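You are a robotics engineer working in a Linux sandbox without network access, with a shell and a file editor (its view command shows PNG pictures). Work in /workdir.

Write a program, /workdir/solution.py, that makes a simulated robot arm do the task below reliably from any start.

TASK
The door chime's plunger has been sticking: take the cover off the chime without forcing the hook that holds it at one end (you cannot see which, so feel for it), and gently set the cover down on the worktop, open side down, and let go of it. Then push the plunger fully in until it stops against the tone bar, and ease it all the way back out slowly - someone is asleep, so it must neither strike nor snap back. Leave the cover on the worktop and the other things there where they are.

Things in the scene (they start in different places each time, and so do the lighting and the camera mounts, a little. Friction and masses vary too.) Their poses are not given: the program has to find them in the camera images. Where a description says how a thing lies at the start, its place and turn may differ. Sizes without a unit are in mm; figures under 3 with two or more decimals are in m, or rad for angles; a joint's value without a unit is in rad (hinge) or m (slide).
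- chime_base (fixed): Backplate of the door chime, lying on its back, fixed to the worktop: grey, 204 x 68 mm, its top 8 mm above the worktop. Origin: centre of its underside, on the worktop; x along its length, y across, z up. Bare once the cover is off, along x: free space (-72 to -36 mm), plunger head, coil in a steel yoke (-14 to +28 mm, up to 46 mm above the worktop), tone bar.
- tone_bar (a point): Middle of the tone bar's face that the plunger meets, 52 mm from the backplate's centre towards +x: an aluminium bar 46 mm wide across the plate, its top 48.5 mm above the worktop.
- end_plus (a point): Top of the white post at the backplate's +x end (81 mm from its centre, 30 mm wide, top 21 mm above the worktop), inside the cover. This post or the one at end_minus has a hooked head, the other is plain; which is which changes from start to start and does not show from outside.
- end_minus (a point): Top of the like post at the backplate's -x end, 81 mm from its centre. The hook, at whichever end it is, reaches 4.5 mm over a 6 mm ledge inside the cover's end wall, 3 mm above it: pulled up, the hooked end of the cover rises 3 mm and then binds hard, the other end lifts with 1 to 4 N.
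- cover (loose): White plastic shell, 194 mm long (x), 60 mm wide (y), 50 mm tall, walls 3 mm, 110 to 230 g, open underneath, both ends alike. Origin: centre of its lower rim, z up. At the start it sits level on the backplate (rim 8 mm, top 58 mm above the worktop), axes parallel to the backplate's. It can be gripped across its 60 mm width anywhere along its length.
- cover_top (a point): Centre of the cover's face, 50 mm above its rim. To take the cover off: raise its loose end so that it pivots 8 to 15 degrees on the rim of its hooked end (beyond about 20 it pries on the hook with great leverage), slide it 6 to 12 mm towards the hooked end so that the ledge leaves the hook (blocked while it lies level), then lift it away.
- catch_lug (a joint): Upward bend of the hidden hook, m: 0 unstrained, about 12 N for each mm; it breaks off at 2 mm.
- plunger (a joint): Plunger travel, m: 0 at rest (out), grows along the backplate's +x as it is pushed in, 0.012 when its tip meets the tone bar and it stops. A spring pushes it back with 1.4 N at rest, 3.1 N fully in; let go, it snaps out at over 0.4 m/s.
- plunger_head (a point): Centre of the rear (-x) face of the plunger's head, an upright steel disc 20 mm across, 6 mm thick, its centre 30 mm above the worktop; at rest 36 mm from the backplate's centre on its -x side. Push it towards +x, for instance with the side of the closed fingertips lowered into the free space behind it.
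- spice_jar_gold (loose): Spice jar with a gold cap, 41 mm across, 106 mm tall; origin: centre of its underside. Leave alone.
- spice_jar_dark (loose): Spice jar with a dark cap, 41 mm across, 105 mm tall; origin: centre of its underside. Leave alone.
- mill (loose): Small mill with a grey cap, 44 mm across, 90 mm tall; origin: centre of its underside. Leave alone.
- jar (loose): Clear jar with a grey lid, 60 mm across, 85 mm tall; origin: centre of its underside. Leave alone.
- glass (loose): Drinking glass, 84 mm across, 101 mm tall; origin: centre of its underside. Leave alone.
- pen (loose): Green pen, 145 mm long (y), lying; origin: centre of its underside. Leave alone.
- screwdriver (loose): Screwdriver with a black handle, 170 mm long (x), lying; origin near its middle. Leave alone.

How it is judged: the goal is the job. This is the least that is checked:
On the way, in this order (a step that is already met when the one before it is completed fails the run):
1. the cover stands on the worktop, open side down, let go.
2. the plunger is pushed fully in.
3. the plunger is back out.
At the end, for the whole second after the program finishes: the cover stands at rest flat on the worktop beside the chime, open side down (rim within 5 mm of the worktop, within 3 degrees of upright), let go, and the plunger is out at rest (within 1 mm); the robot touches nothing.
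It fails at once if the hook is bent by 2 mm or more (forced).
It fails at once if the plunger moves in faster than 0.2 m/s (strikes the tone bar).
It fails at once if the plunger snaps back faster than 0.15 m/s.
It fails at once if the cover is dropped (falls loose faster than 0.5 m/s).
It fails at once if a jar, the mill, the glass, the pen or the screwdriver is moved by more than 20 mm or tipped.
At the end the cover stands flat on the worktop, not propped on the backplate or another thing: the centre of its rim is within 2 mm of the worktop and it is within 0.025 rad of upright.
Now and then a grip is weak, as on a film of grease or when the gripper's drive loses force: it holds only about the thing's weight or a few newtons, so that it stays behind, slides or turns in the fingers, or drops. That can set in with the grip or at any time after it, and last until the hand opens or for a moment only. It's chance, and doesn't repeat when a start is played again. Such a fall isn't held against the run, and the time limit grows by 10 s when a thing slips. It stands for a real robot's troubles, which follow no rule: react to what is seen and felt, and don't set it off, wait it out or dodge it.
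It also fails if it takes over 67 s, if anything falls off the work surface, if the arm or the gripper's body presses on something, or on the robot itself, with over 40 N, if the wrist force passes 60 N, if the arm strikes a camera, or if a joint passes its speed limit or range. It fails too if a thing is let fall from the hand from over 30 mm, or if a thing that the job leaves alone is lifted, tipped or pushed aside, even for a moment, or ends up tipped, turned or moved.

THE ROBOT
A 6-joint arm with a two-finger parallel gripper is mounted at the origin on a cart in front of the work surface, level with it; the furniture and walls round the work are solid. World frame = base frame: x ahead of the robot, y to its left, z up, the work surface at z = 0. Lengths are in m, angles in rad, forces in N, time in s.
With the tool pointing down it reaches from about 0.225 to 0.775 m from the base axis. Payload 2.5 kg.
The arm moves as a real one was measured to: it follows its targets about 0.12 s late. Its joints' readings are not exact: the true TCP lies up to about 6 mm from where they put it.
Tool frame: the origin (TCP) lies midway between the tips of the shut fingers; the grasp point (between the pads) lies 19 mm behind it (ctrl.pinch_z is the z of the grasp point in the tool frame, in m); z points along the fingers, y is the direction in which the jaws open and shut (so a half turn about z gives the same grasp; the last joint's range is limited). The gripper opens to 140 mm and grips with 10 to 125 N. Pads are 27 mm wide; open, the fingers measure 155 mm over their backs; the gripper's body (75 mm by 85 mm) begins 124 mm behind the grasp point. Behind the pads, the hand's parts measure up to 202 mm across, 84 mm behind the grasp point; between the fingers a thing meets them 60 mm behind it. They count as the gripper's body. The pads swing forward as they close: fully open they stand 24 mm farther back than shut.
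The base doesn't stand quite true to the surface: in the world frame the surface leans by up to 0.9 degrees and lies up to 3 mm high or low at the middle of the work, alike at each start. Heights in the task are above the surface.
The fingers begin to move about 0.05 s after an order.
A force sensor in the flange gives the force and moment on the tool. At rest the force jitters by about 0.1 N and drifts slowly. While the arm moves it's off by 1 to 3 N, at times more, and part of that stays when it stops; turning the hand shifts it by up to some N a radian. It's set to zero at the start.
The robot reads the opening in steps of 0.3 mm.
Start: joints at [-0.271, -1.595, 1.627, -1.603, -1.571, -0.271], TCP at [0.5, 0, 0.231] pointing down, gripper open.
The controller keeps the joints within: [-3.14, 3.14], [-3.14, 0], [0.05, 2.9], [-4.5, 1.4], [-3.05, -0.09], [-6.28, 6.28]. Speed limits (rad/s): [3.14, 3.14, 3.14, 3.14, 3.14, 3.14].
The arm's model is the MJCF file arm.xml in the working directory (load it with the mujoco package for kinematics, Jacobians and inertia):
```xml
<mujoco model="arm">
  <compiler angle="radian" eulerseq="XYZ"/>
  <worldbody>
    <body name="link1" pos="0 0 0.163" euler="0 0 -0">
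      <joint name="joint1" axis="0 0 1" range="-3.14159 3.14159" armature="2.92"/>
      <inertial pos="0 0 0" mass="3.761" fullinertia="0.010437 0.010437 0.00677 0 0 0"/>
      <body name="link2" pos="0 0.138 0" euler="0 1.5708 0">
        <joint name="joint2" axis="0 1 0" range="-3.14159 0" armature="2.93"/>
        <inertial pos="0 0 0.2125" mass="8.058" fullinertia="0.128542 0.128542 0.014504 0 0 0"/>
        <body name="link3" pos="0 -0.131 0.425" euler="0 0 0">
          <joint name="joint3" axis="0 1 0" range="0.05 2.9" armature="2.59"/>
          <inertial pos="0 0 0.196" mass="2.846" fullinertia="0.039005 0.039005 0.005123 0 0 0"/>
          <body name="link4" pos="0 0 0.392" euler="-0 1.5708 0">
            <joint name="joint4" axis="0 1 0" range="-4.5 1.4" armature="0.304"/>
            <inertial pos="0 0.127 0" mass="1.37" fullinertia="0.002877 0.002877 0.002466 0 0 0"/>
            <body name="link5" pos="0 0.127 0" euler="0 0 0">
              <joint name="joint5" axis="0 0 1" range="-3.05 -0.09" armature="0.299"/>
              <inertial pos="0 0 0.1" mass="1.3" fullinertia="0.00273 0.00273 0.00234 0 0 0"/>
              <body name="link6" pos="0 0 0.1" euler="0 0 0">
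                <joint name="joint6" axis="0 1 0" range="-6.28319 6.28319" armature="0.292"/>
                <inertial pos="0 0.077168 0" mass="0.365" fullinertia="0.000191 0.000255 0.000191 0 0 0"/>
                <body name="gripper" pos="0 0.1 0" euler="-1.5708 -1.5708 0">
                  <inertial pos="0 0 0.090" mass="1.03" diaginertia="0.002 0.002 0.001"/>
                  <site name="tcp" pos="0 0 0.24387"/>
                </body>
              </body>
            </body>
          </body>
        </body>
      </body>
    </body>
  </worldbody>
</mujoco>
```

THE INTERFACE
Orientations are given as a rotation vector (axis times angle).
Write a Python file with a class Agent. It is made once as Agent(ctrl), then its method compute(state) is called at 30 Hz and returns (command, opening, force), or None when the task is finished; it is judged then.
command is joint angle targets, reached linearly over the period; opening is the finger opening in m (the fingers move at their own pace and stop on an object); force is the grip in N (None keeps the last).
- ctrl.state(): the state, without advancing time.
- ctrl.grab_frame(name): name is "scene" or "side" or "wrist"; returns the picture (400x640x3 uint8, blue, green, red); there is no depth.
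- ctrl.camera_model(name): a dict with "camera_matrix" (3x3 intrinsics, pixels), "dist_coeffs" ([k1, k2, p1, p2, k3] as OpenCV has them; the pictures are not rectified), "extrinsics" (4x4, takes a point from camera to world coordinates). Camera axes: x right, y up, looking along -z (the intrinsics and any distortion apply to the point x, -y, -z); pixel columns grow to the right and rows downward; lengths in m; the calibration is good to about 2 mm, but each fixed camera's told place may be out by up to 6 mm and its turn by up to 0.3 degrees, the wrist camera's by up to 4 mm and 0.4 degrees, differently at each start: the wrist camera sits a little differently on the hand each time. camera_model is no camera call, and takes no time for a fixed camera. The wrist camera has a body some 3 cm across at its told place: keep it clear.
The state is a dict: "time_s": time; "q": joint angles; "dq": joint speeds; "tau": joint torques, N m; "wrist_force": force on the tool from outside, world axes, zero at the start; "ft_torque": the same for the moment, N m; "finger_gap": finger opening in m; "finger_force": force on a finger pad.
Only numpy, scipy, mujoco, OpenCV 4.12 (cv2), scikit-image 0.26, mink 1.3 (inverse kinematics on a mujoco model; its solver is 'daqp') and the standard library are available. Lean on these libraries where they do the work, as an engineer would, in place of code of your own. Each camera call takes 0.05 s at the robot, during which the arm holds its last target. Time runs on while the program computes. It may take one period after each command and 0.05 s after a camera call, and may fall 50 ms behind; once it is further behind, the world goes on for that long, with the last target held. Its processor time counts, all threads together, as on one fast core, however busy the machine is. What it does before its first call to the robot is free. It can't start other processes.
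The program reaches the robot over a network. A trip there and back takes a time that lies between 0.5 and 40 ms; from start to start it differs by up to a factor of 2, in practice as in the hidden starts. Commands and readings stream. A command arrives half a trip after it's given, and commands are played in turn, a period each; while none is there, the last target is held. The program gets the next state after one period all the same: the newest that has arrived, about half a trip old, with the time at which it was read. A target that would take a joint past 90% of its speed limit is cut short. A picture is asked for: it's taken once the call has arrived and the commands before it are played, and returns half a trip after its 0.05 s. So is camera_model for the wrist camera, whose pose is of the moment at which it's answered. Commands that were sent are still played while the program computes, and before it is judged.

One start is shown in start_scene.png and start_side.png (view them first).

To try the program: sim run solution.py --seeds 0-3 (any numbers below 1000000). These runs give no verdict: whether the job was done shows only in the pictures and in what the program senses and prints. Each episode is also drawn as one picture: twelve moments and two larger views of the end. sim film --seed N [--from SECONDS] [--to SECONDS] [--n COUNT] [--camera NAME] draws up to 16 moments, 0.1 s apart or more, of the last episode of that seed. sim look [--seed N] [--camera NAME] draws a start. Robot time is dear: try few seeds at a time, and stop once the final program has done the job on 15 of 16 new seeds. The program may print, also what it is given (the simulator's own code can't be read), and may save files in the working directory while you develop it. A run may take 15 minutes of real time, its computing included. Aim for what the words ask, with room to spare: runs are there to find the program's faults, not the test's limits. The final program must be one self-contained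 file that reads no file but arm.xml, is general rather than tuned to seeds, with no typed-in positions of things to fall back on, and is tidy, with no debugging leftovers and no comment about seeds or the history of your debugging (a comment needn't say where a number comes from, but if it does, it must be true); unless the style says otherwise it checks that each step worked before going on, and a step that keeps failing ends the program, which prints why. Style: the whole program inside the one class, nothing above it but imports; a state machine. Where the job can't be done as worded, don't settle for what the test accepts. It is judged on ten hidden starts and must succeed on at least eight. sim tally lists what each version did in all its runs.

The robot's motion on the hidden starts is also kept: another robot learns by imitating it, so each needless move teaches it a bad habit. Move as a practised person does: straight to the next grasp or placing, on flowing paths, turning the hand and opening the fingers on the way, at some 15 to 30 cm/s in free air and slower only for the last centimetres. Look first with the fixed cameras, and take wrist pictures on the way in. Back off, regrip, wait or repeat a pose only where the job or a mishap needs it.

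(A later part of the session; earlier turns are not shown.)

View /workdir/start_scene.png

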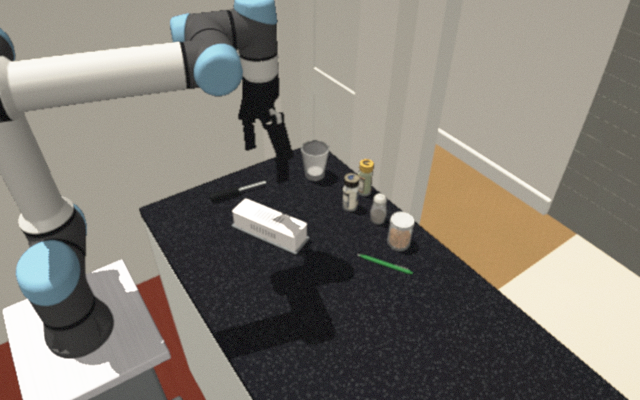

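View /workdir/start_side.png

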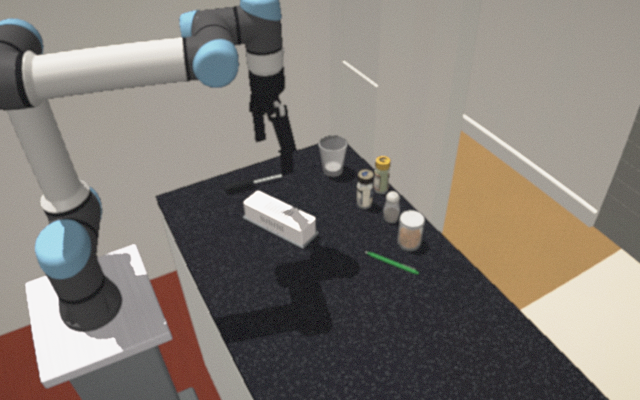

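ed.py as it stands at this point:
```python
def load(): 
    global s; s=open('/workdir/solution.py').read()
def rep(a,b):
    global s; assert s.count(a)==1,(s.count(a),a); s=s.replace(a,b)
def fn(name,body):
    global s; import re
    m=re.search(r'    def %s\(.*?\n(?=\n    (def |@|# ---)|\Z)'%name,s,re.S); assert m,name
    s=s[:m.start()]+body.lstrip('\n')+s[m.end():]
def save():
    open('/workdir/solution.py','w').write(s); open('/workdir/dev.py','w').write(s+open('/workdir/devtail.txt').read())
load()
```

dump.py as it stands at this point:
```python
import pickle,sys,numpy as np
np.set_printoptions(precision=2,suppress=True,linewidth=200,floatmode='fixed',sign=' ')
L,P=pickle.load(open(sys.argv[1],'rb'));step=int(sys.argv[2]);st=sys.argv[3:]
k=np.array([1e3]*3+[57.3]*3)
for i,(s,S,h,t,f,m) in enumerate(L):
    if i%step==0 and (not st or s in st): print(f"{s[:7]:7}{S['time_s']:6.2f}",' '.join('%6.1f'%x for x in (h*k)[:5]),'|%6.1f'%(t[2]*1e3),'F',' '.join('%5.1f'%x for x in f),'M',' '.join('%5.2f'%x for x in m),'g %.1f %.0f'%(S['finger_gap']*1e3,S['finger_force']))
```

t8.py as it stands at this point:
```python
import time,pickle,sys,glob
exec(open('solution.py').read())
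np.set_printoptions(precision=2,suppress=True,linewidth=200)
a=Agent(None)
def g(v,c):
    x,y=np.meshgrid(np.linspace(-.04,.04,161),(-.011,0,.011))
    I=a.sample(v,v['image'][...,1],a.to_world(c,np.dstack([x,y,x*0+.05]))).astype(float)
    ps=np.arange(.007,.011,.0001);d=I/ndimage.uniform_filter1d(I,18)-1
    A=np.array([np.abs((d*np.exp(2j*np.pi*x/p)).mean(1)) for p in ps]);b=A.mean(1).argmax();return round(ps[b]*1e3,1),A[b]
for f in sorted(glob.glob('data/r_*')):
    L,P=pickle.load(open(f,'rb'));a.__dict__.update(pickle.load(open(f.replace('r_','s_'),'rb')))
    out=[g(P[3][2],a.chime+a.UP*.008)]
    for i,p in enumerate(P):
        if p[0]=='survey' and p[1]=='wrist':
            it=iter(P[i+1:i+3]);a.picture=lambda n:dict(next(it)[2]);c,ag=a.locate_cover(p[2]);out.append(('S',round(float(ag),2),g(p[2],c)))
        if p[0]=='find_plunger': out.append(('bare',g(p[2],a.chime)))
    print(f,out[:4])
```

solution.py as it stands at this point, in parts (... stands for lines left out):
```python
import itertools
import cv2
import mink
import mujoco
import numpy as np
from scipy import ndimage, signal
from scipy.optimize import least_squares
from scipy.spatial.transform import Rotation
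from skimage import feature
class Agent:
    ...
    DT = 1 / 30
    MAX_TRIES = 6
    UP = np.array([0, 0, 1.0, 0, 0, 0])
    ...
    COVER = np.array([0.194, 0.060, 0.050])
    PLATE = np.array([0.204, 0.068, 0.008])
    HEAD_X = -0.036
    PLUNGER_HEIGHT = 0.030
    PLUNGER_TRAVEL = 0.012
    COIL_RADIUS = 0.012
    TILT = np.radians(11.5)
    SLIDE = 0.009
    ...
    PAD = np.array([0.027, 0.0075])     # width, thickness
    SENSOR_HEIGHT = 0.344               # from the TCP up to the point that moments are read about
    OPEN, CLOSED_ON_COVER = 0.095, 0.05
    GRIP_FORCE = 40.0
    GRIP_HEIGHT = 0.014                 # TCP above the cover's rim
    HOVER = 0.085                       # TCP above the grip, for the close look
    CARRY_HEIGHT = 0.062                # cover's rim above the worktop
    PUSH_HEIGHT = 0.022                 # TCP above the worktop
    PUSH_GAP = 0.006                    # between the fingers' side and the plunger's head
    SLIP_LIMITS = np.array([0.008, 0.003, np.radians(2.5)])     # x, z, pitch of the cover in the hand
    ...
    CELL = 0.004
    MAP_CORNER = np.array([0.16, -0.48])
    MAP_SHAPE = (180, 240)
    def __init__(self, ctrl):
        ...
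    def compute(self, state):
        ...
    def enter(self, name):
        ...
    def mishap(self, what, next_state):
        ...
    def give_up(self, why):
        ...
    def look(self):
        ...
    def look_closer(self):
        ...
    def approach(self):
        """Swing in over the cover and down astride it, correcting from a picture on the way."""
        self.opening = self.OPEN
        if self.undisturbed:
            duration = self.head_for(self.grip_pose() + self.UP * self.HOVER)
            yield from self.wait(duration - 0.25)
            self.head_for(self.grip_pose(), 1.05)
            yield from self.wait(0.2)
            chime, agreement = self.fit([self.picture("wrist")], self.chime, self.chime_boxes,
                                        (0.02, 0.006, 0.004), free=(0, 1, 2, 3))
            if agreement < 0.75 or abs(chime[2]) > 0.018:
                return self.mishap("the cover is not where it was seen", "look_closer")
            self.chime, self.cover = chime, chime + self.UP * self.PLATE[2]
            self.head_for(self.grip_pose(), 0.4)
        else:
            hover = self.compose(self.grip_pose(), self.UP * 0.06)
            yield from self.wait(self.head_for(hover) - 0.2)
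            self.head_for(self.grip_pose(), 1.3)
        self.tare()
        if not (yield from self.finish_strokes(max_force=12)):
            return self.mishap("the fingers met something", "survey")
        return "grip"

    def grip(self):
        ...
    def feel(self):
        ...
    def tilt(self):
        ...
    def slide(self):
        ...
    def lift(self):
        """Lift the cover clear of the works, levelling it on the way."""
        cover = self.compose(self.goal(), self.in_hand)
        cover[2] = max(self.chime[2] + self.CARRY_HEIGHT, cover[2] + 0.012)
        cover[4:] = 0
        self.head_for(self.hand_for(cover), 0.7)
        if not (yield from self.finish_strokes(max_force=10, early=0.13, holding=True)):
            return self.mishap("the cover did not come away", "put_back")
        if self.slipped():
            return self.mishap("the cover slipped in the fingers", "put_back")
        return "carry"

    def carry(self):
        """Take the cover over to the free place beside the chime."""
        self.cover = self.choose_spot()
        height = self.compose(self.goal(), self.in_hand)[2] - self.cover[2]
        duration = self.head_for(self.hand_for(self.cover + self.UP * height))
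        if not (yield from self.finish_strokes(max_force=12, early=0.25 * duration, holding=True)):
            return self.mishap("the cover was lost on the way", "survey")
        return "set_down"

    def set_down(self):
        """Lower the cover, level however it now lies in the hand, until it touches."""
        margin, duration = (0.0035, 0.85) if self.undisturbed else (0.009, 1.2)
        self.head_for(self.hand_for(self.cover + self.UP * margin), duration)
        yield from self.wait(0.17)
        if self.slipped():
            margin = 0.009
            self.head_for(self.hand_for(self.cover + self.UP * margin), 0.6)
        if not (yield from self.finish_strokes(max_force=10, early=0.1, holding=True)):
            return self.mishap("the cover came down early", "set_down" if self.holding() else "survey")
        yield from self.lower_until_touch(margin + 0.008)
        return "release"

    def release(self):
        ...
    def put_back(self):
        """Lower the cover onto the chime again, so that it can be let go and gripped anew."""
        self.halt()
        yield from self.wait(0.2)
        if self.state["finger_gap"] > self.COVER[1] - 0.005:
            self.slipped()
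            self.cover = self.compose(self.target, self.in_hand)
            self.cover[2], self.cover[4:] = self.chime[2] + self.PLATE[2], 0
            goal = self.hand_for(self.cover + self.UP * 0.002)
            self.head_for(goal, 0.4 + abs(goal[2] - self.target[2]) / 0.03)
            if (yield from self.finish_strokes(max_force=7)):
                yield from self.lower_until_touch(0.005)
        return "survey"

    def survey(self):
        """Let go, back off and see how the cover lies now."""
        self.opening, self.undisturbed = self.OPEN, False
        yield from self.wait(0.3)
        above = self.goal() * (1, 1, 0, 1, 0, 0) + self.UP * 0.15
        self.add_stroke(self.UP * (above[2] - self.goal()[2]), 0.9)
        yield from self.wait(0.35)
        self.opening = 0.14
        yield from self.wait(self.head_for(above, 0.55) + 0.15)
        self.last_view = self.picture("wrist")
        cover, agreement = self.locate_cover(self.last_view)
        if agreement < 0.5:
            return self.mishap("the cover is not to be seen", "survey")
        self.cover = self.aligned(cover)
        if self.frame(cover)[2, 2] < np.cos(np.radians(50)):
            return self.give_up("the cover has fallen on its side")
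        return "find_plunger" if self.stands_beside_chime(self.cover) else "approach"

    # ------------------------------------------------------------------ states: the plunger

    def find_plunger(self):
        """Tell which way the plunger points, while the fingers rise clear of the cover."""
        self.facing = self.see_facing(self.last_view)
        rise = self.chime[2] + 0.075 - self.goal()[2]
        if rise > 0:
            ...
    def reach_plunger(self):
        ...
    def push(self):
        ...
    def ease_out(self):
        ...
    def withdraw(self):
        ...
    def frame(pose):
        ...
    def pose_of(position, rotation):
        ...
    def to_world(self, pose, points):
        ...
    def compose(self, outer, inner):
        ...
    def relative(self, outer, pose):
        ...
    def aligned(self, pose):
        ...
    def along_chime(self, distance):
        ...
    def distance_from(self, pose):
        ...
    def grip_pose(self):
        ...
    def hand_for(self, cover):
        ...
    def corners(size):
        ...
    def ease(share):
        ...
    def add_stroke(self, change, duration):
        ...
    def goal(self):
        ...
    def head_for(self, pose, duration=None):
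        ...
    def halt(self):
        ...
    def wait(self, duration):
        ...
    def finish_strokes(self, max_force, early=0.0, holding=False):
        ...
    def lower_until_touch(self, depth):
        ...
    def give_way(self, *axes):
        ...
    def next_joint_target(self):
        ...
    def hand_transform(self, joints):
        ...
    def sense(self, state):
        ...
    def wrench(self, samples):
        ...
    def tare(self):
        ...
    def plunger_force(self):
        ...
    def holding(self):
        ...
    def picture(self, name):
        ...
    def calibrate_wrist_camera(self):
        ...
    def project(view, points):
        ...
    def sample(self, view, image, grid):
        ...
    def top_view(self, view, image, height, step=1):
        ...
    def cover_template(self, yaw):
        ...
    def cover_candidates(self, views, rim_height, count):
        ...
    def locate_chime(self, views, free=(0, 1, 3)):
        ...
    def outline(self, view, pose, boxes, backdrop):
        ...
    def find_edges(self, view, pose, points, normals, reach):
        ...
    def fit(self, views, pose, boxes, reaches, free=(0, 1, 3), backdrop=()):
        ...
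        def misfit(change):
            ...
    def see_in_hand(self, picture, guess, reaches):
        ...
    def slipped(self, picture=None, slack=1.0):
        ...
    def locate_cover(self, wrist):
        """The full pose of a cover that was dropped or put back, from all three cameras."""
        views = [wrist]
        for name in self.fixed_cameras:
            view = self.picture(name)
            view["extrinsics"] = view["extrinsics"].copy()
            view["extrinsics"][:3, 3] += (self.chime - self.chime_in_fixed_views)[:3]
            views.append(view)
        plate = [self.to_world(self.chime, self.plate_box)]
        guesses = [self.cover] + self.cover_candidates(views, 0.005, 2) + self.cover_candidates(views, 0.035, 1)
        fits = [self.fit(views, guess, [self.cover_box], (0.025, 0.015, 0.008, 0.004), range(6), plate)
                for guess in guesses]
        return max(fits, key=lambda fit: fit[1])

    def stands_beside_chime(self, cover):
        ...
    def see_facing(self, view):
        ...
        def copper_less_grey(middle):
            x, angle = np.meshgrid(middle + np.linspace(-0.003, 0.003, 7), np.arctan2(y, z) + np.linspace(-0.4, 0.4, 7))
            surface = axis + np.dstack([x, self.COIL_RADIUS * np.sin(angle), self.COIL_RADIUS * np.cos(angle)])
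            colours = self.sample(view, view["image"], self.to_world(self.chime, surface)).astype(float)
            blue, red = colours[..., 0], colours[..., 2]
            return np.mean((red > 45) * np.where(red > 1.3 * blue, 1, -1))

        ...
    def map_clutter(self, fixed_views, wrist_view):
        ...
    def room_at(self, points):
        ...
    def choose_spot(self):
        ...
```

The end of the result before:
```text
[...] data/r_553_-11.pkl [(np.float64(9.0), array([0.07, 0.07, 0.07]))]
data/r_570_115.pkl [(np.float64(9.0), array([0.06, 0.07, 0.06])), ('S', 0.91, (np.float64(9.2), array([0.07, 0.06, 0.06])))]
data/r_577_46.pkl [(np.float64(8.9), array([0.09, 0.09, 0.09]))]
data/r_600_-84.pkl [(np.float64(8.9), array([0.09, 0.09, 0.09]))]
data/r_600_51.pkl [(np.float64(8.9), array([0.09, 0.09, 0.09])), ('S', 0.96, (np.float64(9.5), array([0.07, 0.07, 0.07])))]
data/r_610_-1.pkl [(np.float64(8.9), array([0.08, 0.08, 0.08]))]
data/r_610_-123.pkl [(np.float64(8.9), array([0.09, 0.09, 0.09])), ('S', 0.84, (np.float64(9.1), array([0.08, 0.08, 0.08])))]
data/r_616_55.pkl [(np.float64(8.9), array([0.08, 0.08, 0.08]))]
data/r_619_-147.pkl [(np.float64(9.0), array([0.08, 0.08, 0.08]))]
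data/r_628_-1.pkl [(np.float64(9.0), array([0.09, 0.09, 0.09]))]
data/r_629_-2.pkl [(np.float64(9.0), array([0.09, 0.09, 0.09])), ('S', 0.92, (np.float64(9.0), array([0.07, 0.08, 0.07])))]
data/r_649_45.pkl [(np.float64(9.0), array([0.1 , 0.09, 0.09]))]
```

```bash
cd /workdir; python3 - <<'E'
from ed import *
fn('survey','''
    def survey(self):
        """Let go, back off and see how the cover lies now."""
        self.opening, self.undisturbed = self.OPEN, False
        yield from self.wait(0.3)
        height = self.chime[2] + 0.14
        self.add_stroke(self.UP * (height - self.goal()[2]), 0.9)
        yield from self.wait(0.45)
        self.opening = 0.14
        for _ in range(3):
            yield from self.wait(self.head_for(np.array([*self.cover[:2], height, self.cover[3], 0, 0])) + 0.15)
            self.last_view = self.picture("wrist")
            cover, face_up = self.locate_cover(self.last_view)
            self.cover = self.aligned(cover)
            if face_up:
                return "find_plunger" if self.stands_beside_chime(self.cover) else "approach"
            if not 0.25 < np.linalg.norm(cover[:2]) < 0.75:
                break
        return self.give_up("the cover has tumbled and no longer lies open side down")
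''')
rep('''        """The full pose of a cover that was dropped or put back, from all three cameras."""''','''        """The full pose of a cover that was dropped or put back, and whether it lies face up."""''')
rep("self.cover_candidates(views, 0.005, 2) + self.cover_candidates(views, 0.035, 1)","self.cover_candidates(views, 0.005, 2) + self.cover_candidates([wrist], 0.025, 2)")
rep('''        fits = [self.fit(views, guess, [self.cover_box], (0.025, 0.015, 0.008, 0.004), range(6), plate)
                for guess in guesses]
        return max(fits, key=lambda fit: fit[1])
''','''        fits = []
        for guess in guesses:
            cover, agreement = self.fit(views, guess, [self.cover_box], (0.025, 0.015, 0.008, 0.004), range(6), plate)
            upright = self.frame(cover)[2, 2] > np.cos(np.radians(38))
            fits.append((agreement > 0.6 and upright and self.shows_grille(wrist, cover), agreement, cover))
        face_up, _, cover = max(fits, key=lambda fit: fit[:2])
        return cover, face_up

    def shows_grille(self, view, cover):
        """Whether the row of dark slots is there across the middle of the cover's face."""
        x, y = np.meshgrid(np.linspace(-0.04, 0.04, 161), (-0.01, 0, 0.01))
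        face = self.to_world(cover, np.dstack([x, y, np.full_like(x, self.COVER[2])]))
        light = self.sample(view, view["image"][..., 1], face) + 1.0
        ripple = light / ndimage.uniform_filter1d(light, 18) - 1
        return any(np.abs((ripple * np.exp(2j * np.pi * x / pitch)).mean(1)).min() > 0.025
                   for pitch in self.SLOT_PITCH * np.linspace(0.94, 1.06, 5))
''')
rep("    HEAD_X =","    SLOT_PITCH = 0.009\n    HEAD_X =")
rep("self.head_for(self.grip_pose(), 1.3)","self.head_for(self.grip_pose(), 1.8)")
save()
E
echo '{"570":["carry",0.27,0.4,0.068],"600":["carry",0.33,0.4,0.068],"484":["slide",0.3,30,0.06003],"628":["set_down",0.4,0.5,0.068],"553":["feel",0.7,0.3,0.061]}' > inj.json;  sim run dev.py --seeds 1,2,3,5,15
```

```text
seed 1: ran (19.27 s, 0.76 s of it while the program computed)
  peaks (forces smoothed over 0.04 s; joint_speed as a share of its limit): {'wrist_N': 8.75, 'joint_speed': 0.72}
  printed:
    3.5 s, feel: the grip gave way
    14.1 s, set_down: the cover came down early
    Giving up: the cover has tumbled and no longer lies open side down.
    570_115 facing 0 look@0.0 approach@0.0 {566.9 110.8 4.7 -67.2 1.00} grip@2.3 {0.5 -14.4 1.8 0.72} feel@2.8 [F [-0.2 -0.2  2.4]] put_back@3.5 {0.8 -16.7 1.2 0.72} survey@4.2 <[   0.5   -0.2    9.  -179.9   -1.    -0.3] 1.00> approach@5.6 grip@8.2 {0.4 -15.6 0.1 0.72} feel@8.6 [F [-0.1  0.   3. ]] tilt@9.9 [pull 7.2 lever 0.42 My 0.09 rise 6.0] {0.4 -15.5 0.1 0.72} slide@11.3 lift@12.6 {0.3 -15.5 0.3 0.72} carry@13.2 set_down@13.9 {0.4 -15.6 0.1 0.00} {-1.2 -10.6 -7.7 0.22} survey@14.1 <[  -3.2 -144.3    1.4  177.3   -1.2    3.1] 0.00> <[  -2.9 -144.7    3.1   -2.5    0.7   -3.9] 0.00> <[  -2.9 -144.6    2.8   -2.4    0.6   -3.7] 0.00> None@17.6
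seed 2: stopped at 12.82 s: the force at the wrist passed 60 N (12.82 s, 0.36 s of it while the program computed)
  peaks (forces smoothed over 0.04 s; joint_speed as a share of its limit): {'wrist_N': 66.41, 'joint_speed': 0.55}
  printed:
    8.1 s, set_down: the cover came down early
    12.8 s, approach: the fingers met something
seed 3: ran (18.5 s, 0.07 s of it while the program computed)
  peaks (forces smoothed over 0.04 s; joint_speed as a share of its limit): {'wrist_N': 9.19, 'joint_speed': 0.5}
  printed:
    Done: the cover stands on the worktop and the plunger went fully in and out.
    484_-135 facing -1 look@0.0 approach@0.0 {483.0 -137.6 5.9 -85.4 0.95} grip@2.6 {-0.8 -17.2 1.3 0.62} feel@3.0 [F [0.  0.1 4.1]] tilt@4.3 [pull 7.2 lever 0.41 My -0.02 rise 5.8] {-1.1 -16.8 1.8 0.59} slide@5.7 lift@7.0 {-0.7 -17.0 1.1 0.72} carry@7.6 set_down@8.3 {-0.9 -16.9 1.4 0.72} release@9.9 [dz -0.8] {-0.9 -16.0 1.3 0.77} find_plunger@10.1 reach_plunger@10.6 push@12.4 ease_out@14.4 [F 5.9] withdraw@16.4 None@17.2
seed 5: ran (19.57 s, 0.44 s of it while the program computed)
  peaks (forces smoothed over 0.04 s; joint_speed as a share of its limit): {'wrist_N': 16.33, 'joint_speed': 0.63}
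  printed:
    9.5 s, release: the cover may not stand flat
    Done: the cover stands on the worktop and the plunger went fully in and out.
    628_-1 facing -1 look@0.0 approach@0.0 {627.4 -10.3 2.7 -88.1 0.99} grip@2.6 {-1.1 -13.4 1.6 0.69} feel@3.1 [F [-0.1  0.   3.6]] tilt@4.3 [pull 6.2 lever -0.40 My -0.19 rise 5.7] {-1.2 -13.3 1.7 0.69} slide@5.7 lift@7.0 {-1.0 -13.3 1.3 0.69} carry@7.6 set_down@8.3 {-1.0 -13.3 1.4 0.69} release@9.3 [dz 3.3] {-1.2 -16.6 4.8 0.44} {3.6 -17.5 5.4 0.62} survey@9.5 <[   6.  -114.     1.1 -178.6   -0.6    4.6] 1.00> find_plunger@11.0 reach_plunger@11.0 push@13.4 ease_out@15.4 [F 5.5] withdraw@17.5 None@18.3
seed 15: ran (26.62 s, 0.25 s of it while the program computed)
  peaks (forces smoothed over 0.04 s; joint_speed as a share of its limit): {'wrist_N': 9.51, 'joint_speed': 0.61}
  printed:
    4.5 s, feel: the cover stayed behind
    Done: the cover stands on the worktop and the plunger went fully in and out.
    553_-11 facing 1 look@0.0 approach@0.0 {552.1 -16.2 5.5 71.4 1.00} grip@2.4 {2.1 -14.1 -2.1 0.72} feel@2.8 [F [-0.1  0.1  3.7]] put_back@4.5 {2.5 -18.9 -2.6 0.72} {2.4 -18.9 -2.5 0.74} survey@5.7 <[-0.1  0.6  9.  -1.   0.7 -0.2] 1.00> approach@7.2 grip@9.7 {1.3 -15.2 -0.9 0.72} feel@10.1 [F [0.4 0.  4.5]] tilt@11.5 [pull 8.1 lever 0.43 My 0.08 rise 6.3] {1.0 -15.3 -0.6 0.72} slide@12.9 lift@14.2 {0.8 -15.4 -0.5 0.72} carry@14.8 set_down@15.4 {0.9 -15.4 -0.6 0.72} release@18.0 [dz 1.2] {0.6 -13.7 -0.2 0.79} find_plunger@18.2 reach_plunger@18.7 push@20.5 ease_out@22.5 [F 5.5] withdraw@24.5 None@25.3
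seed 1 drawn, picture: /workdir/pics/film_61_1.png
seed 2 drawn, picture: /workdir/pics/film_61_2.png
seed 3 drawn, picture: /workdir/pics/film_61_3.png
seed 5 drawn, picture: /workdir/pics/film_61_5.png
seed 15 drawn, picture: /workdir/pics/film_61_15.png
5 run
```

```bash
cd /workdir; python3 dump.py data/r_570_115.pkl 1 feel put_back | head -42 | cut -c1-130 | tail -30; cat > t8.py <<'E'
import time,pickle,sys,glob
exec(open('solution.py').read())
np.set_printoptions(precision=2,suppress=True,linewidth=200)
a=Agent(None);rng=np.random.default_rng(0)
def g(v,c):
    x,y=np.meshgrid(np.linspace(-.04,.04,161),(-.01,0,.01))
    I=a.sample(v,v['image'][...,1],a.to_world(c,np.dstack([x,y,x*0+.05])))+1.
    d=I/ndimage.uniform_filter1d(I,18)-1
    return round(float(max((np.abs((d*np.exp(2j*np.pi*x/p)).mean(1))/(d.std(1)+.02)).min() for p in .009*np.linspace(.94,1.06,5))),2)
for f in sorted(glob.glob('data/r_*')):
    L,P=pickle.load(open(f,'rb'));a.__dict__.update(pickle.load(open(f.replace('r_','s_'),'rb')))
    out=[g(P[3][2],a.chime+a.UP*.008)]
    for i,p in enumerate(P):
        if p[0]=='survey' and p[1]=='wrist':
            it=iter(P[i+1:i+3]);a.picture=lambda n:dict(next(it)[2]);c,ag=a.locate_cover(p[2]);out.append(('S',ag,g(p[2],c)))
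    v=[p[2] for p in P if p[1]=='wrist'][-1]
    print(f,out,'bare max',max(g(v,a.chime+rng.uniform(-1,1,6)*(.02,.01,.02,.1,.3,.3)-a.UP*.02) for _ in range(300)))
E
python3 t8.py
```

```text
feel     3.22  566.7  110.7   28.0  -67.2    0.0 |  28.9 F  -0.1   0.1  -1.3 M -0.00  0.01 -0.01 g 58.8 41
feel     3.25  566.7  110.8   28.1  -67.2    0.0 |  29.0 F  -0.0   0.3  -1.6 M  0.00  0.01 -0.00 g 58.8 41
feel     3.28  566.7  110.7   28.3  -67.2    0.0 |  29.2 F  -0.1   0.0  -1.5 M  0.00 -0.01  0.00 g 58.8 41
feel     3.32  566.7  110.8   28.5  -67.2    0.0 |  29.4 F  -0.1  -0.2  -1.4 M  0.00  0.01 -0.00 g 58.8 41
feel     3.35  566.7  110.8   28.6  -67.2    0.0 |  29.5 F   0.3  -0.5  -1.3 M  0.01  0.01 -0.01 g 58.8 41
feel     3.38  566.7  110.7   28.8  -67.2    0.0 |  29.7 F   0.2  -0.2  -1.6 M  0.02  0.00  0.00 g 58.8 41
feel     3.42  566.7  110.8   29.0  -67.2    0.0 |  29.9 F  -0.2   0.1  -1.2 M  0.00  0.01 -0.01 g 58.8 41
feel     3.45  566.7  110.8   29.1  -67.2    0.0 |  30.0 F  -0.3  -0.2  -1.2 M -0.00  0.00  0.00 g 59.6 17
put_bac  3.48  566.7  110.7   29.3  -67.2    0.0 |  29.9 F  -0.1   0.1  -1.2 M -0.01  0.01 -0.00 g 59.6 14
put_bac  3.52  566.7  110.7   29.5  -67.2    0.0 |  29.5 F  -0.2  -0.2  -1.3 M  0.00  0.01  0.00 g 59.6 13
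put_bac  3.55  566.7  110.8   29.6  -67.2    0.0 |  29.3 F  -0.2   0.6  -0.9 M  0.07  0.02  0.00 g 59.6 12
put_bac  3.58  566.8  110.8   29.7  -67.2    0.0 |  29.3 F  -0.1   0.1  -1.2 M  0.04 -0.00  0.01 g 59.6 12
put_bac  3.62  566.8  110.7   29.7  -67.2    0.0 |  29.3 F  -0.1  -0.0   0.4 M -0.07  0.02  0.01 g 59.6 12
put_bac  3.65  566.8  110.7   29.6  -67.2    0.0 |  29.3 F  -0.1  -0.4   1.0 M -0.11  0.02  0.01 g 59.6 12
put_bac  3.68  566.8  110.7   29.5  -67.2    0.0 |  29.3 F  -0.0  -0.3   1.2 M -0.09  0.01  0.00 g 59.6 12
put_bac  3.78  566.8  110.7   29.4  -67.2    0.0 |  29.3 F  -0.1  -0.4   1.1 M -0.07  0.01  0.00 g 59.6 12
put_bac  3.82  566.8  110.7   29.4  -67.2    0.0 |  29.3 F   0.1  -0.0   0.9 M -0.07  0.02 -0.00 g 59.6 12
put_bac  3.85  566.8  110.7   29.4  -67.2    0.0 |  29.2 F  -0.3  -0.2   1.1 M -0.07  0.02  0.01 g 59.6 12
put_bac  3.88  566.8  110.7   29.4  -67.2    0.0 |  29.2 F  -0.0  -0.1   1.1 M -0.08  0.01  0.00 g 59.6 12
put_bac  3.92  566.8  110.7   29.4  -67.2    0.0 |  29.1 F  -0.4  -0.3   1.1 M -0.09  0.01  0.01 g 59.6 12
put_bac  3.95  566.8  110.7   29.4  -67.2   -0.0 |  29.1 F  -0.0  -0.3   1.1 M -0.09  0.01  0.00 g 59.6 12
put_bac  3.98  567.0  110.7   29.6  -67.2   -0.0 |  29.0 F  -0.6  -0.8   1.2 M  0.05  0.03 -0.00 g 58.8 41
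put_bac  4.02  566.9  110.8   29.5  -67.2   -0.0 |  29.0 F  -0.3  -1.2   4.5 M -0.21  0.12  0.00 g 58.8 41
put_bac  4.05  566.9  110.8   29.5  -67.2   -0.0 |  29.0 F  -0.5  -1.2   4.2 M -0.18  0.12 -0.00 g 58.8 41
put_bac  4.08  567.0  110.8   29.5  -67.2   -0.0 |  29.0 F  -0.4  -1.3   5.0 M -0.22  0.15  0.00 g 58.8 41
put_bac  4.12  567.0  110.8   29.5  -67.2   -0.0 |  29.0 F  -0.6  -1.2   5.3 M -0.23  0.17  0.01 g 58.8 41
put_bac  4.15  567.0  110.8   29.5  -67.2   -0.0 |  29.0 F  -0.5  -1.2   5.4 M -0.23  0.18  0.01 g 58.8 41
feel     8.62  567.2  110.0   28.0  -67.1    1.0 |  27.9 F  -0.1   0.0   3.0 M -0.04  0.07 -0.02 g 58.8 41
feel     8.71  567.1  110.0   28.0  -67.1    1.0 |  28.1 F   0.2   0.3   3.0 M  0.05  0.03 -0.01 g 58.8 41
feel     8.74  567.1  110.0   28.0  -67.1    1.0 |  28.2 F   0.2   0.6   2.3 M  0.14 -0.00  0.00 g 58.8 41
data/r_477_-18.pkl [0.51] bare max 0.29
data/r_483_-135.pkl [0.52, ('S', True, 0.53), ('S', True, 0.53)] bare max 0.25
data/r_484_-135.pkl [0.52] bare max 0.31
data/r_496_23.pkl [0.38] bare max 0.26
data/r_513_-31.pkl [0.54] bare max 0.27
data/r_530_-71.pkl [0.23, ('S', False, 0.2), ('S', True, 0.5), ('S', True, 0.5)] bare max 0.31
data/r_553_-11.pkl [0.52, ('S', True, 0.52)] bare max 0.29
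data/r_570_115.pkl [0.5, ('S', True, 0.44), ('S', False, 0.1), ('S', False, 0.12), ('S', False, 0.13)] bare max 0.32
data/r_577_46.pkl [0.54] bare max 0.27
data/r_600_-84.pkl [0.51] bare max 0.29
data/r_600_51.pkl [0.54, ('S', True, 0.5)] bare max 0.31
data/r_610_-1.pkl [0.52] bare max 0.28
data/r_610_-123.pkl [0.55, ('S', True, 0.53)] bare max 0.31
data/r_616_55.pkl [0.53] bare max 0.28
data/r_619_-147.pkl [0.49] bare max 0.33
data/r_628_-1.pkl [0.53, ('S', True, 0.54)] bare max 0.29
data/r_629_-2.pkl [0.53, ('S', True, 0.54)] bare max 0.3
data/r_649_45.pkl [0.54] bare max 0.29
```

```bash
cd /workdir; python3 - <<'E'
from ed import *
fn('shows_grille','''
    def shows_grille(self, view, cover):
        """Whether the middle of the cover's face is white, with its row of dark slots."""
        x, y = np.meshgrid(np.linspace(-0.04, 0.04, 161), (-0.01, 0, 0.01))
        colours = self.colours_at(view, cover, np.dstack([x, y, np.full_like(x, self.COVER[2])]))
        light = colours.mean(-1) + 1
        ripple = light / ndimage.uniform_filter1d(light, 18) - 1
        ripple /= ripple.std(1, keepdims=True) + 0.02
        slots = max(np.abs((ripple * np.exp(2j * np.pi * x / pitch)).mean(1)).min()
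                    for pitch in self.SLOT_PITCH * np.linspace(0.94, 1.06, 5))
        return slots > 0.33 and self.is_copper(colours).mean() < 0.1

    def colours_at(self, view, pose, grid):
        return self.sample(view, view["image"], self.to_world(pose, grid)).astype(float)

    @staticmethod
    def is_copper(colours):
        return colours[..., 2] > 1.3 * colours[..., 0]
''')
rep('''            x, angle = np.meshgrid(middle + np.linspace(-0.003, 0.003, 7), np.arctan2(y, z) + np.linspace(-0.4, 0.4, 7))
''','''            spread = np.linspace(-1, 1, 7)
            x, angle = np.meshgrid(middle + 0.003 * spread, np.arctan2(y, z) + 0.4 * spread)
''')
rep('''            colours = self.sample(view, view["image"], self.to_world(self.chime, surface)).astype(float)
            blue, red = colours[..., 0], colours[..., 2]
            return np.mean((red > 45) * np.where(red > 1.3 * blue, 1, -1))
''','''            colours = self.colours_at(view, self.chime, surface)
            return np.mean((colours[..., 2] > 45) * np.where(self.is_copper(colours), 1, -1))
''')
fn('finish_strokes','''
    def finish_strokes(self, max_force, early=0.0, as_long_as=lambda: True):
        """Play the strokes until `early` s before their end; False if they had to be broken off."""
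        while any(s["duration"] - s["time"] > early for s in self.strokes):
            yield
            if np.linalg.norm(self.force) > max_force or not as_long_as():
                self.halt()
                return False
        return True
''')
fn('holding','''
    def cover_between_pads(self):
        return abs(self.state["finger_gap"] - self.COVER[1]) < 0.005

    def holding(self):
        return self.cover_between_pads() and self.state["finger_force"] > 0.5 * self.GRIP_FORCE
''')
rep("early=0.13, holding=True","early=0.13, as_long_as=self.holding")
rep("self.finish_strokes(max_force=12, early=0.25 * duration, holding=True)","self.finish_strokes(max_force=12, early=duration / 4, as_long_as=self.cover_between_pads)")
rep('''early=0.1, holding=True)):
            return self.mishap("the cover came down early", "set_down" if self.holding() else "survey")''','''early=0.1, as_long_as=self.cover_between_pads)):
            return self.mishap("the cover came down early", "set_down" if self.holding() else "survey")''')
rep('if self.state["finger_gap"] > self.COVER[1] - 0.005:','if self.cover_between_pads():')
save()
E
awk 'length>120{print FILENAME": "FNR}' solution.py; sed -n 1,420p solution.py
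```

```text
import itertools

import cv2
import mink
import mujoco
import numpy as np
from scipy import ndimage, signal
from scipy.optimize import least_squares
from scipy.spatial.transform import Rotation
from skimage import feature


class Agent:
    """Takes the cover off a door chime, sets it down, and works the plunger in and out.

    A state machine: each state is a generator that yields once a control period and returns
    the name of the next state. Motion is a sum of overlapping minimum-jerk strokes.
    A pose is (x, y, z, yaw, pitch, roll); the hand's frame is the tool's with z pointing up.
    """

    DT = 1 / 30
    MAX_TRIES = 6
    UP = np.array([0, 0, 1.0, 0, 0, 0])

    # The chime
    COVER = np.array([0.194, 0.060, 0.050])
    PLATE = np.array([0.204, 0.068, 0.008])
    SLOT_PITCH = 0.009
    HEAD_X = -0.036
    PLUNGER_HEIGHT = 0.030
    PLUNGER_TRAVEL = 0.012
    COIL_RADIUS = 0.012
    TILT = np.radians(11.5)
    SLIDE = 0.009

    # The hand
    PAD = np.array([0.027, 0.0075])     # width, thickness
    SENSOR_HEIGHT = 0.344               # from the TCP up to the point that moments are read about
    OPEN, CLOSED_ON_COVER = 0.095, 0.05
    GRIP_FORCE = 40.0
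    GRIP_HEIGHT = 0.014                 # TCP above the cover's rim
    HOVER = 0.085                       # TCP above the grip, for the close look
    CARRY_HEIGHT = 0.062                # cover's rim above the worktop
    PUSH_HEIGHT = 0.022                 # TCP above the worktop
    PUSH_GAP = 0.006                    # between the fingers' side and the plunger's head
    SLIP_LIMITS = np.array([0.008, 0.003, np.radians(2.5)])     # x, z, pitch of the cover in the hand

    # The map of the space in reach
    CELL = 0.004
    MAP_CORNER = np.array([0.16, -0.48])
    MAP_SHAPE = (180, 240)

    def __init__(self, ctrl):
        cv2.setNumThreads(1)
        self.ctrl = ctrl
        model = mujoco.MjModel.from_xml_path("arm.xml")
        self.measured_arm = mink.Configuration(model)
        self.commanded_arm = mink.Configuration(model)
        self.tcp_task = mink.FrameTask("tcp", "site", position_cost=1.0, orientation_cost=0.5)
        self.limits = [mink.ConfigurationLimit(model)]

        self.cover_box = self.corners(self.COVER)
        self.plate_box = self.corners(self.PLATE)
        self.chime_boxes = [self.cover_box + (0, 0, self.PLATE[2]), self.plate_box]
        self.cells = np.moveaxis(np.indices(self.MAP_SHAPE), 0, -1) * self.CELL + self.MAP_CORNER
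        self.template_yaws = np.radians(np.arange(0, 180, 7.5))
        self.templates = np.array([self.cover_template(yaw) for yaw in self.template_yaws])

        self.target = None          # commanded pose of the hand
        self.strokes = []
        self.opening = 0.14
        self.wrenches = []
        self.wrench_zero = np.zeros(6)

        self.wrist_camera = None    # the wrist camera's model, in the hand's frame
        self.fixed_cameras = {}
        self.chime = None           # pose of the backplate, up to a half turn
        self.chime_in_fixed_views = None
        self.facing = 0             # +1 or -1: the plunger goes in along this x of self.chime
        self.cover = None           # where the cover was last seen or put
        self.undisturbed = True     # nothing has slipped so far
        self.room = None            # map of the distance to other things
        self.in_hand = None         # pose of the cover in the hand
        self.in_hand_seen = None    # the same as last read from the wrist picture
        self.agreement_at_grip = 0.0
        self.seat = None            # pose of the hand at the grip
        self.hook_side = 0          # +1 or -1, along the hand's x
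        self.last_view = None       # wrist picture of the bare chime
        self.was_fully_in = False

        self.states = {state.__name__: state for state in (
            self.look, self.look_closer, self.approach, self.grip, self.feel, self.tilt, self.slide,
            self.lift, self.carry, self.set_down, self.release, self.put_back, self.survey,
            self.find_plunger, self.reach_plunger, self.push, self.ease_out, self.withdraw)}
        self.tries = dict.fromkeys(self.states, 0)
        self.enter("look")

    # ------------------------------------------------------------------ state machine

    def compute(self, state):
        self.sense(state)
        while self.steps is not None:
            try:
                next(self.steps)
                return self.next_joint_target(), self.opening, self.GRIP_FORCE
            except StopIteration as finished:
                self.enter(finished.value)
        return None

    def enter(self, name):
        self.stage, self.steps = name, None
        if name is not None:
            self.tries[name] += 1
            if self.tries[name] > self.MAX_TRIES:
                self.give_up(f"the step '{name}' keeps failing")
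            else:
                self.steps = self.states[name]()

    def mishap(self, what, next_state):
        print(f"{self.state['time_s']:.1f} s, {self.stage}: {what}")
        return next_state

    def give_up(self, why):
        print(f"Giving up: {why}.")

    # ------------------------------------------------------------------ states: the cover

    def look(self):
        """Find the chime and the free worktop, and calibrate the wrist camera on the fingertips."""
        self.fixed_cameras = {name: self.ctrl.camera_model(name) for name in ("scene", "side")}
        fixed = [self.picture(name) for name in self.fixed_cameras]
        wrist = self.calibrate_wrist_camera()
        for views in (fixed, fixed[:1], fixed[1:], [wrist]):
            self.chime = self.chime_in_fixed_views = self.locate_chime(views)
            if self.chime is not None:
                break
        else:
            yield
            return self.mishap("the chime is not to be seen", "look")
        self.room = self.map_clutter(fixed, wrist)
        if self.choose_spot() is None:
            return self.give_up("there is no room for the cover beside the chime")
        chime, agreement = self.fit([wrist], self.chime, self.chime_boxes, (0.02, 0.006), free=(0, 1, 2, 3))
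        if agreement > 0.75:
            self.chime = chime * (1, 1, 0, 1, 0, 0)
        self.cover = self.chime + self.UP * self.PLATE[2]
        return "approach"

    def look_closer(self):
        """Stop, and search the whole wrist picture for the chime."""
        self.halt()
        yield from self.wait(0.3)
        chime = self.locate_chime([self.picture("wrist")], free=(0, 1, 2, 3))
        if chime is None:
            yield from self.wait(self.add_stroke(self.UP * 0.03, 0.5))
            return self.mishap("the chime is not to be seen", "look_closer")
        self.chime, self.cover = chime, chime + self.UP * self.PLATE[2]
        return "approach"

    def approach(self):
        """Swing in over the cover and down astride it, correcting from a picture on the way."""
        self.opening = self.OPEN
        if self.undisturbed:
            duration = self.head_for(self.grip_pose() + self.UP * self.HOVER)
            yield from self.wait(duration - 0.25)
            self.head_for(self.grip_pose(), 1.05)
            yield from self.wait(0.2)
            chime, agreement = self.fit([self.picture("wrist")], self.chime, self.chime_boxes,
                                        (0.02, 0.006, 0.004), free=(0, 1, 2, 3))
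            if agreement < 0.75 or abs(chime[2]) > 0.018:
                return self.mishap("the cover is not where it was seen", "look_closer")
            self.chime, self.cover = chime, chime + self.UP * self.PLATE[2]
            self.head_for(self.grip_pose(), 0.4)
        else:
            hover = self.compose(self.grip_pose(), self.UP * 0.06)
            yield from self.wait(self.head_for(hover) - 0.2)
            self.head_for(self.grip_pose(), 1.8)
        self.tare()
        if not (yield from self.finish_strokes(max_force=12)):
            return self.mishap("the fingers met something", "survey")
        return "grip"

    def grip(self):
        """Close on the cover, giving way sideways so as not to push it against the works."""
        self.opening = self.COVER[1] + 0.012
        yield from self.wait(0.17)
        self.tare()
        for _ in range(30):
            self.opening = max(self.opening - 0.08 * self.DT, self.CLOSED_ON_COVER)
            self.give_way(1)
            yield
            if self.opening == self.CLOSED_ON_COVER and self.holding():
                break
        else:
            return self.mishap("no firm grip on the cover", "survey")
        self.in_hand = self.relative(self.hand, self.cover) * (1, 0, 1, 0, 1, 0)
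        self.in_hand_seen, self.agreement_at_grip = self.see_in_hand(
            self.picture("wrist"), self.in_hand, (0.008, 0.004))
        return "feel"

    def feel(self):
        """Raise the cover slowly until the hook binds: the moment tells at which end it is."""
        self.seat = self.target.copy()
        may_be_free = self.tries["slide"] > 0
        while (raised := self.target[2] - self.seat[2]) < (0.015 if may_be_free else 0.009):
            self.target[2] += (0.005 if raised < 0.007 else 0.009) * self.DT
            self.give_way(1)
            yield
            force, moment = self.wrench(4)
            pull, lever = -force[2], moment[1] + self.SENSOR_HEIGHT * force[0]
            if not self.holding():
                return self.mishap("the grip gave way", "put_back")
            if pull > 5.5 and abs(lever) > 0.4:
                self.hook_side = np.sign(lever)
                return "tilt"
            if pull > 11:
                return self.mishap("the cover binds, but not at an end", "put_back")
        if not may_be_free or self.slipped():
            return self.mishap("the cover stayed behind", "put_back")
        return "lift"

    def tilt(self):
        """Let the hooked end down again and raise the loose end about its rim."""
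        rim = self.to_world(self.in_hand, (self.hook_side * self.COVER[0] / 2, 0, 0))
        raised = self.target[2] - self.seat[2]
        self.add_stroke(-self.UP * min(raised, 0.0048), 0.65)
        turn = self.hook_side * self.TILT + self.chime[4] - self.cover[4]
        for share in np.diff(self.ease(np.linspace(0, 1, 43))):
            pivot = self.to_world(self.target, rim)
            self.target[4] += share * turn
            self.target[:3] += pivot - self.to_world(self.target, rim)
            self.give_way(1, 2)
            yield
            if not self.holding() or self.force[2] < -12 or np.linalg.norm(self.force) > 20:
                self.halt()
                return self.mishap("the cover does not pivot", "put_back")
        if self.slipped():
            return self.mishap("the cover turned in the fingers", "put_back")
        return "slide"

    def slide(self):
        """Slide the tilted cover towards the hooked end, then try that the ledge is free."""
        duration = 0.9
        self.add_stroke(self.along_chime(self.hook_side * self.SLIDE), duration)
        for _ in range(round(duration / self.DT) - 3):
            self.give_way(1, 2)
            yield
            if not self.holding() or abs(self.force[0]) > 8:
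                self.halt()
                return self.mishap("the cover does not slide", "put_back")
        for speed in np.linspace(0.005, 0.018, 13):
            self.target[2] += speed * self.DT
            yield
            if self.force[2] < -7:
                self.halt()
                return self.mishap("the ledge is still under the hook", "put_back")
        return "lift"

    def lift(self):
        """Lift the cover clear of the works, levelling it on the way."""
        cover = self.compose(self.goal(), self.in_hand)
        cover[2] = max(self.chime[2] + self.CARRY_HEIGHT, cover[2] + 0.012)
        cover[4:] = 0
        self.head_for(self.hand_for(cover), 0.7)
        if not (yield from self.finish_strokes(max_force=10, early=0.13, as_long_as=self.holding)):
            return self.mishap("the cover did not come away", "put_back")
        if self.slipped():
            return self.mishap("the cover slipped in the fingers", "put_back")
        return "carry"

    def carry(self):
        """Take the cover over to the free place beside the chime."""
        self.cover = self.choose_spot()
        height = self.compose(self.goal(), self.in_hand)[2] - self.cover[2]
        duration = self.head_for(self.hand_for(self.cover + self.UP * height))
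        if not (yield from self.finish_strokes(max_force=12, early=duration / 4, as_long_as=self.cover_between_pads)):
            return self.mishap("the cover was lost on the way", "survey")
        return "set_down"

    def set_down(self):
        """Lower the cover, level however it now lies in the hand, until it touches."""
        margin, duration = (0.0035, 0.85) if self.undisturbed else (0.009, 1.2)
        self.head_for(self.hand_for(self.cover + self.UP * margin), duration)
        yield from self.wait(0.17)
        if self.slipped():
            margin = 0.009
            self.head_for(self.hand_for(self.cover + self.UP * margin), 0.6)
        if not (yield from self.finish_strokes(max_force=10, early=0.1, as_long_as=self.cover_between_pads)):
            return self.mishap("the cover came down early", "set_down" if self.holding() else "survey")
        yield from self.lower_until_touch(margin + 0.008)
        return "release"

    def release(self):
        """Let go, and check that the cover stands where it was put."""
        self.opening = self.COVER[1] + 0.025
        yield from self.wait(0.2)
        self.last_view = self.picture("wrist")
        height = self.compose(self.hand, self.in_hand)[2] - self.cover[2]
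        if abs(height) > 0.005 or self.slipped(self.last_view, slack=1.5):
            return self.mishap("the cover may not stand flat", "survey")
        return "find_plunger"

    # ------------------------------------------------------------------ states: after a slip

    def put_back(self):
        """Lower the cover onto the chime again, so that it can be let go and gripped anew."""
        self.halt()
        yield from self.wait(0.2)
        if self.cover_between_pads():
            self.slipped()
            self.cover = self.compose(self.target, self.in_hand)
            self.cover[2], self.cover[4:] = self.chime[2] + self.PLATE[2], 0
            goal = self.hand_for(self.cover + self.UP * 0.002)
            self.head_for(goal, 0.4 + abs(goal[2] - self.target[2]) / 0.03)
            if (yield from self.finish_strokes(max_force=7)):
                yield from self.lower_until_touch(0.005)
        return "survey"

    def survey(self):
        """Let go, back off and see how the cover lies now."""
        self.opening, self.undisturbed = self.OPEN, False
        yield from self.wait(0.3)
        height = self.chime[2] + 0.14
        self.add_stroke(self.UP * (height - self.goal()[2]), 0.9)
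        yield from self.wait(0.45)
        self.opening = 0.14
        for _ in range(3):
            yield from self.wait(self.head_for(np.array([*self.cover[:2], height, self.cover[3], 0, 0])) + 0.15)
            self.last_view = self.picture("wrist")
            cover, face_up = self.locate_cover(self.last_view)
            self.cover = self.aligned(cover)
            if face_up:
                return "find_plunger" if self.stands_beside_chime(self.cover) else "approach"
            if not 0.25 < np.linalg.norm(cover[:2]) < 0.75:
                break
        return self.give_up("the cover has tumbled and no longer lies open side down")

    # ------------------------------------------------------------------ states: the plunger

    def find_plunger(self):
        """Tell which way the plunger points, while the fingers rise clear of the cover."""
        self.facing = self.see_facing(self.last_view)
        rise = self.chime[2] + 0.075 - self.goal()[2]
        if rise > 0:
            self.add_stroke(self.UP * rise, 0.6)
            yield from self.wait(0.37)
        if self.facing == 0:
            self.opening = 0.14
            yield from self.wait(self.head_for(self.chime + self.UP * 0.11) + 0.1)
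            self.last_view = self.picture("wrist")
            return self.mishap("the coil was hidden", "find_plunger")
        return "reach_plunger"

    def reach_plunger(self):
        """Shut the fingers and lower them into the free space behind the plunger's head."""
        behind = self.HEAD_X - self.PUSH_GAP - self.PAD[0] / 2
        start = self.chime + self.along_chime(self.facing * behind) + self.UP * self.PUSH_HEIGHT
        duration = self.head_for(start + self.UP * (0.075 - self.PUSH_HEIGHT))
        yield from self.wait(0.2)
        self.opening = 0.0
        yield from self.wait(duration - 0.5)
        self.tare()
        self.head_for(start + self.UP * 0.03, 0.5)
        yield from self.wait(0.23)
        self.head_for(start, 0.85)
        if not (yield from self.finish_strokes(max_force=8)):
            yield from self.wait(self.head_for(start + self.UP * 0.06))
            return self.give_up("the space behind the plunger is not free")
        yield from self.wait(0.13)
        return "push"

    def push(self):
        """Push the plunger in, ever more slowly, until it stops against the tone bar."""
        self.tare()
        start = self.target.copy()
        touched_at, pushed = None, 0.0
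        while self.plunger_force() < 5.5 and pushed < self.PUSH_GAP + self.PLUNGER_TRAVEL + 0.008:
            if touched_at is None and self.plunger_force() > 0.7:
                touched_at = self.distance_from(start)
            depth = 0.0 if touched_at is None else pushed - touched_at
            speed = min(0.005 + 6 * pushed, np.interp(depth, (0.006, 0.0115), (0.015, 0.004)))
            self.target += self.along_chime(self.facing * speed * self.DT)
            pushed += speed * self.DT
            yield
        travel = 0.0 if touched_at is None else self.distance_from(start) - touched_at
        self.was_fully_in = self.plunger_force() > 5 and travel > self.PLUNGER_TRAVEL - 0.002
        return "ease_out"

    def ease_out(self):
        """Draw back slowly; the spring must keep the head on the fingers until it is out."""
        start, followed = self.hand.copy(), 0.0
        duration = self.add_stroke(self.along_chime(-self.facing * (self.PLUNGER_TRAVEL + 0.0045)), 2.3)
        for _ in range(round(duration / self.DT)):
            yield
            if self.plunger_force() > 0.7:
                followed = self.distance_from(start)
            came_out = self.PLUNGER_TRAVEL - 0.002 < followed < self.distance_from(start) - 0.002
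            if came_out and self.was_fully_in:
                return "withdraw"
        return self.mishap("the plunger did not make its full travel", "push")

    def withdraw(self):
        yield from self.wait(self.add_stroke(self.UP * 0.06, 0.7) + 0.1)
        print("Done: the cover stands on the worktop and the plunger went fully in and out.")

    # ------------------------------------------------------------------ poses

    @staticmethod
    def frame(pose):
        return Rotation.from_euler("ZYX", pose[3:]).as_matrix()

    @staticmethod
    def pose_of(position, rotation):
        return np.concatenate([position, Rotation.from_matrix(rotation).as_euler("ZYX")])

    def to_world(self, pose, points):
        return np.asarray(points) @ self.frame(pose).T + pose[:3]

    def compose(self, outer, inner):
        return self.pose_of(self.to_world(outer, inner[:3]), self.frame(outer) @ self.frame(inner))
```

```bash
cd /workdir; python3 - <<'E'
from ed import *
fn('lower_until_touch','''
    def lower_until_touch(self, depth, speed=0.006):
        touch = np.clip(self.wrench(3)[0][2] + 3.5, 0.5, 5.0)
        for _ in range(round(depth / speed / self.DT)):
            if self.force[2] > touch:
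                return
            self.target[2] -= speed * self.DT
            yield
''')
rep('''        if not (yield from self.finish_strokes(max_force=8)):
            yield from self.wait(self.head_for(start + self.UP * 0.06))
            return self.give_up("the space behind the plunger is not free")
''','''        if not (yield from self.finish_strokes(max_force=10)):
            self.last_view = None
            return self.mishap("the fingers met something", "find_plunger")
''')
rep("self.facing = self.see_facing(self.last_view)","self.facing = self.see_facing(self.last_view) if self.last_view else 0")
rep('''            self.opening = 0.14
            yield from self.wait(self.head_for(self.chime + self.UP * 0.11) + 0.1)
            self.last_view = self.picture("wrist")
            return self.mishap("the coil was hidden", "find_plunger")''','''            self.opening = self.OPEN
            yield from self.wait(self.head_for(self.chime + self.UP * 0.11) + 0.1)
            self.last_view = self.picture("wrist")
            return self.mishap("took a second look at the coil", "find_plunger")''')
rep('''    def withdraw(self):
''','''    def withdraw(self):
        """Lift the fingers out of the chime."""
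''')
rep("        if not (yield from self.finish_strokes(max_force=12, early=duration / 4, as_long_as=self.cover_between_pads)):","        if not (yield from self.finish_strokes(12, early=duration / 4, as_long_as=self.cover_between_pads)):") if 0 else None
save()
E
sim run solution.py --seeds 100-107
```

```text
seed 100: ran (17.84 s, 0.06 s of it while the program computed)
  peaks (forces smoothed over 0.04 s; joint_speed as a share of its limit): {'wrist_N': 9.98, 'joint_speed': 0.58}
  printed:
    Done: the cover stands on the worktop and the plunger went fully in and out.
seed 101: ran (18.4 s, 0.05 s of it while the program computed)
  peaks (forces smoothed over 0.04 s; joint_speed as a share of its limit): {'wrist_N': 9.24, 'joint_speed': 0.69}
  printed:
    Done: the cover stands on the worktop and the plunger went fully in and out.
seed 102: ran (17.97 s, 0.09 s of it while the program computed)
  peaks (forces smoothed over 0.04 s; joint_speed as a share of its limit): {'wrist_N': 8.73, 'joint_speed': 0.6}
  printed:
    Done: the cover stands on the worktop and the plunger went fully in and out.
seed 103: ran (18.37 s, 0.08 s of it while the program computed)
  peaks (forces smoothed over 0.04 s; joint_speed as a share of its limit): {'wrist_N': 9.13, 'joint_speed': 0.34}
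  printed:
    Done: the cover stands on the worktop and the plunger went fully in and out.
seed 104: ran (18.17 s, 0.05 s of it while the program computed)
  peaks (forces smoothed over 0.04 s; joint_speed as a share of its limit): {'wrist_N': 9.11, 'joint_speed': 0.46}
  printed:
    Done: the cover stands on the worktop and the plunger went fully in and out.
seed 105: ran (17.97 s, 0.06 s of it while the program computed)
  peaks (forces smoothed over 0.04 s; joint_speed as a share of its limit): {'wrist_N': 9.17, 'joint_speed': 0.5}
  printed:
    Done: the cover stands on the worktop and the plunger went fully in and out.
seed 106: ran (18.3 s, 0.12 s of it while the program computed)
  peaks (forces smoothed over 0.04 s; joint_speed as a share of its limit): {'wrist_N': 7.73, 'joint_speed': 0.54}
  printed:
    Done: the cover stands on the worktop and the plunger went fully in and out.
seed 107: ran (18.11 s, 0.14 s of it while the program computed)
  peaks (forces smoothed over 0.04 s; joint_speed as a share of its limit): {'wrist_N': 8.97, 'joint_speed': 0.52}
  printed:
    Done: the cover stands on the worktop and the plunger went fully in and out.
seed 100 drawn, picture: /workdir/pics/film_69_100.png
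seed 101 drawn, picture: /workdir/pics/film_69_101.png
seed 102 drawn, picture: /workdir/pics/film_69_102.png
seed 103 drawn, picture: /workdir/pics/film_69_103.png
seed 104 drawn, picture: /workdir/pics/film_69_104.png
seed 105 drawn, picture: /workdir/pics/film_69_105.png
seed 106 drawn, picture: /workdir/pics/film_69_106.png
seed 107 drawn, picture: /workdir/pics/film_69_107.png
8 run
```

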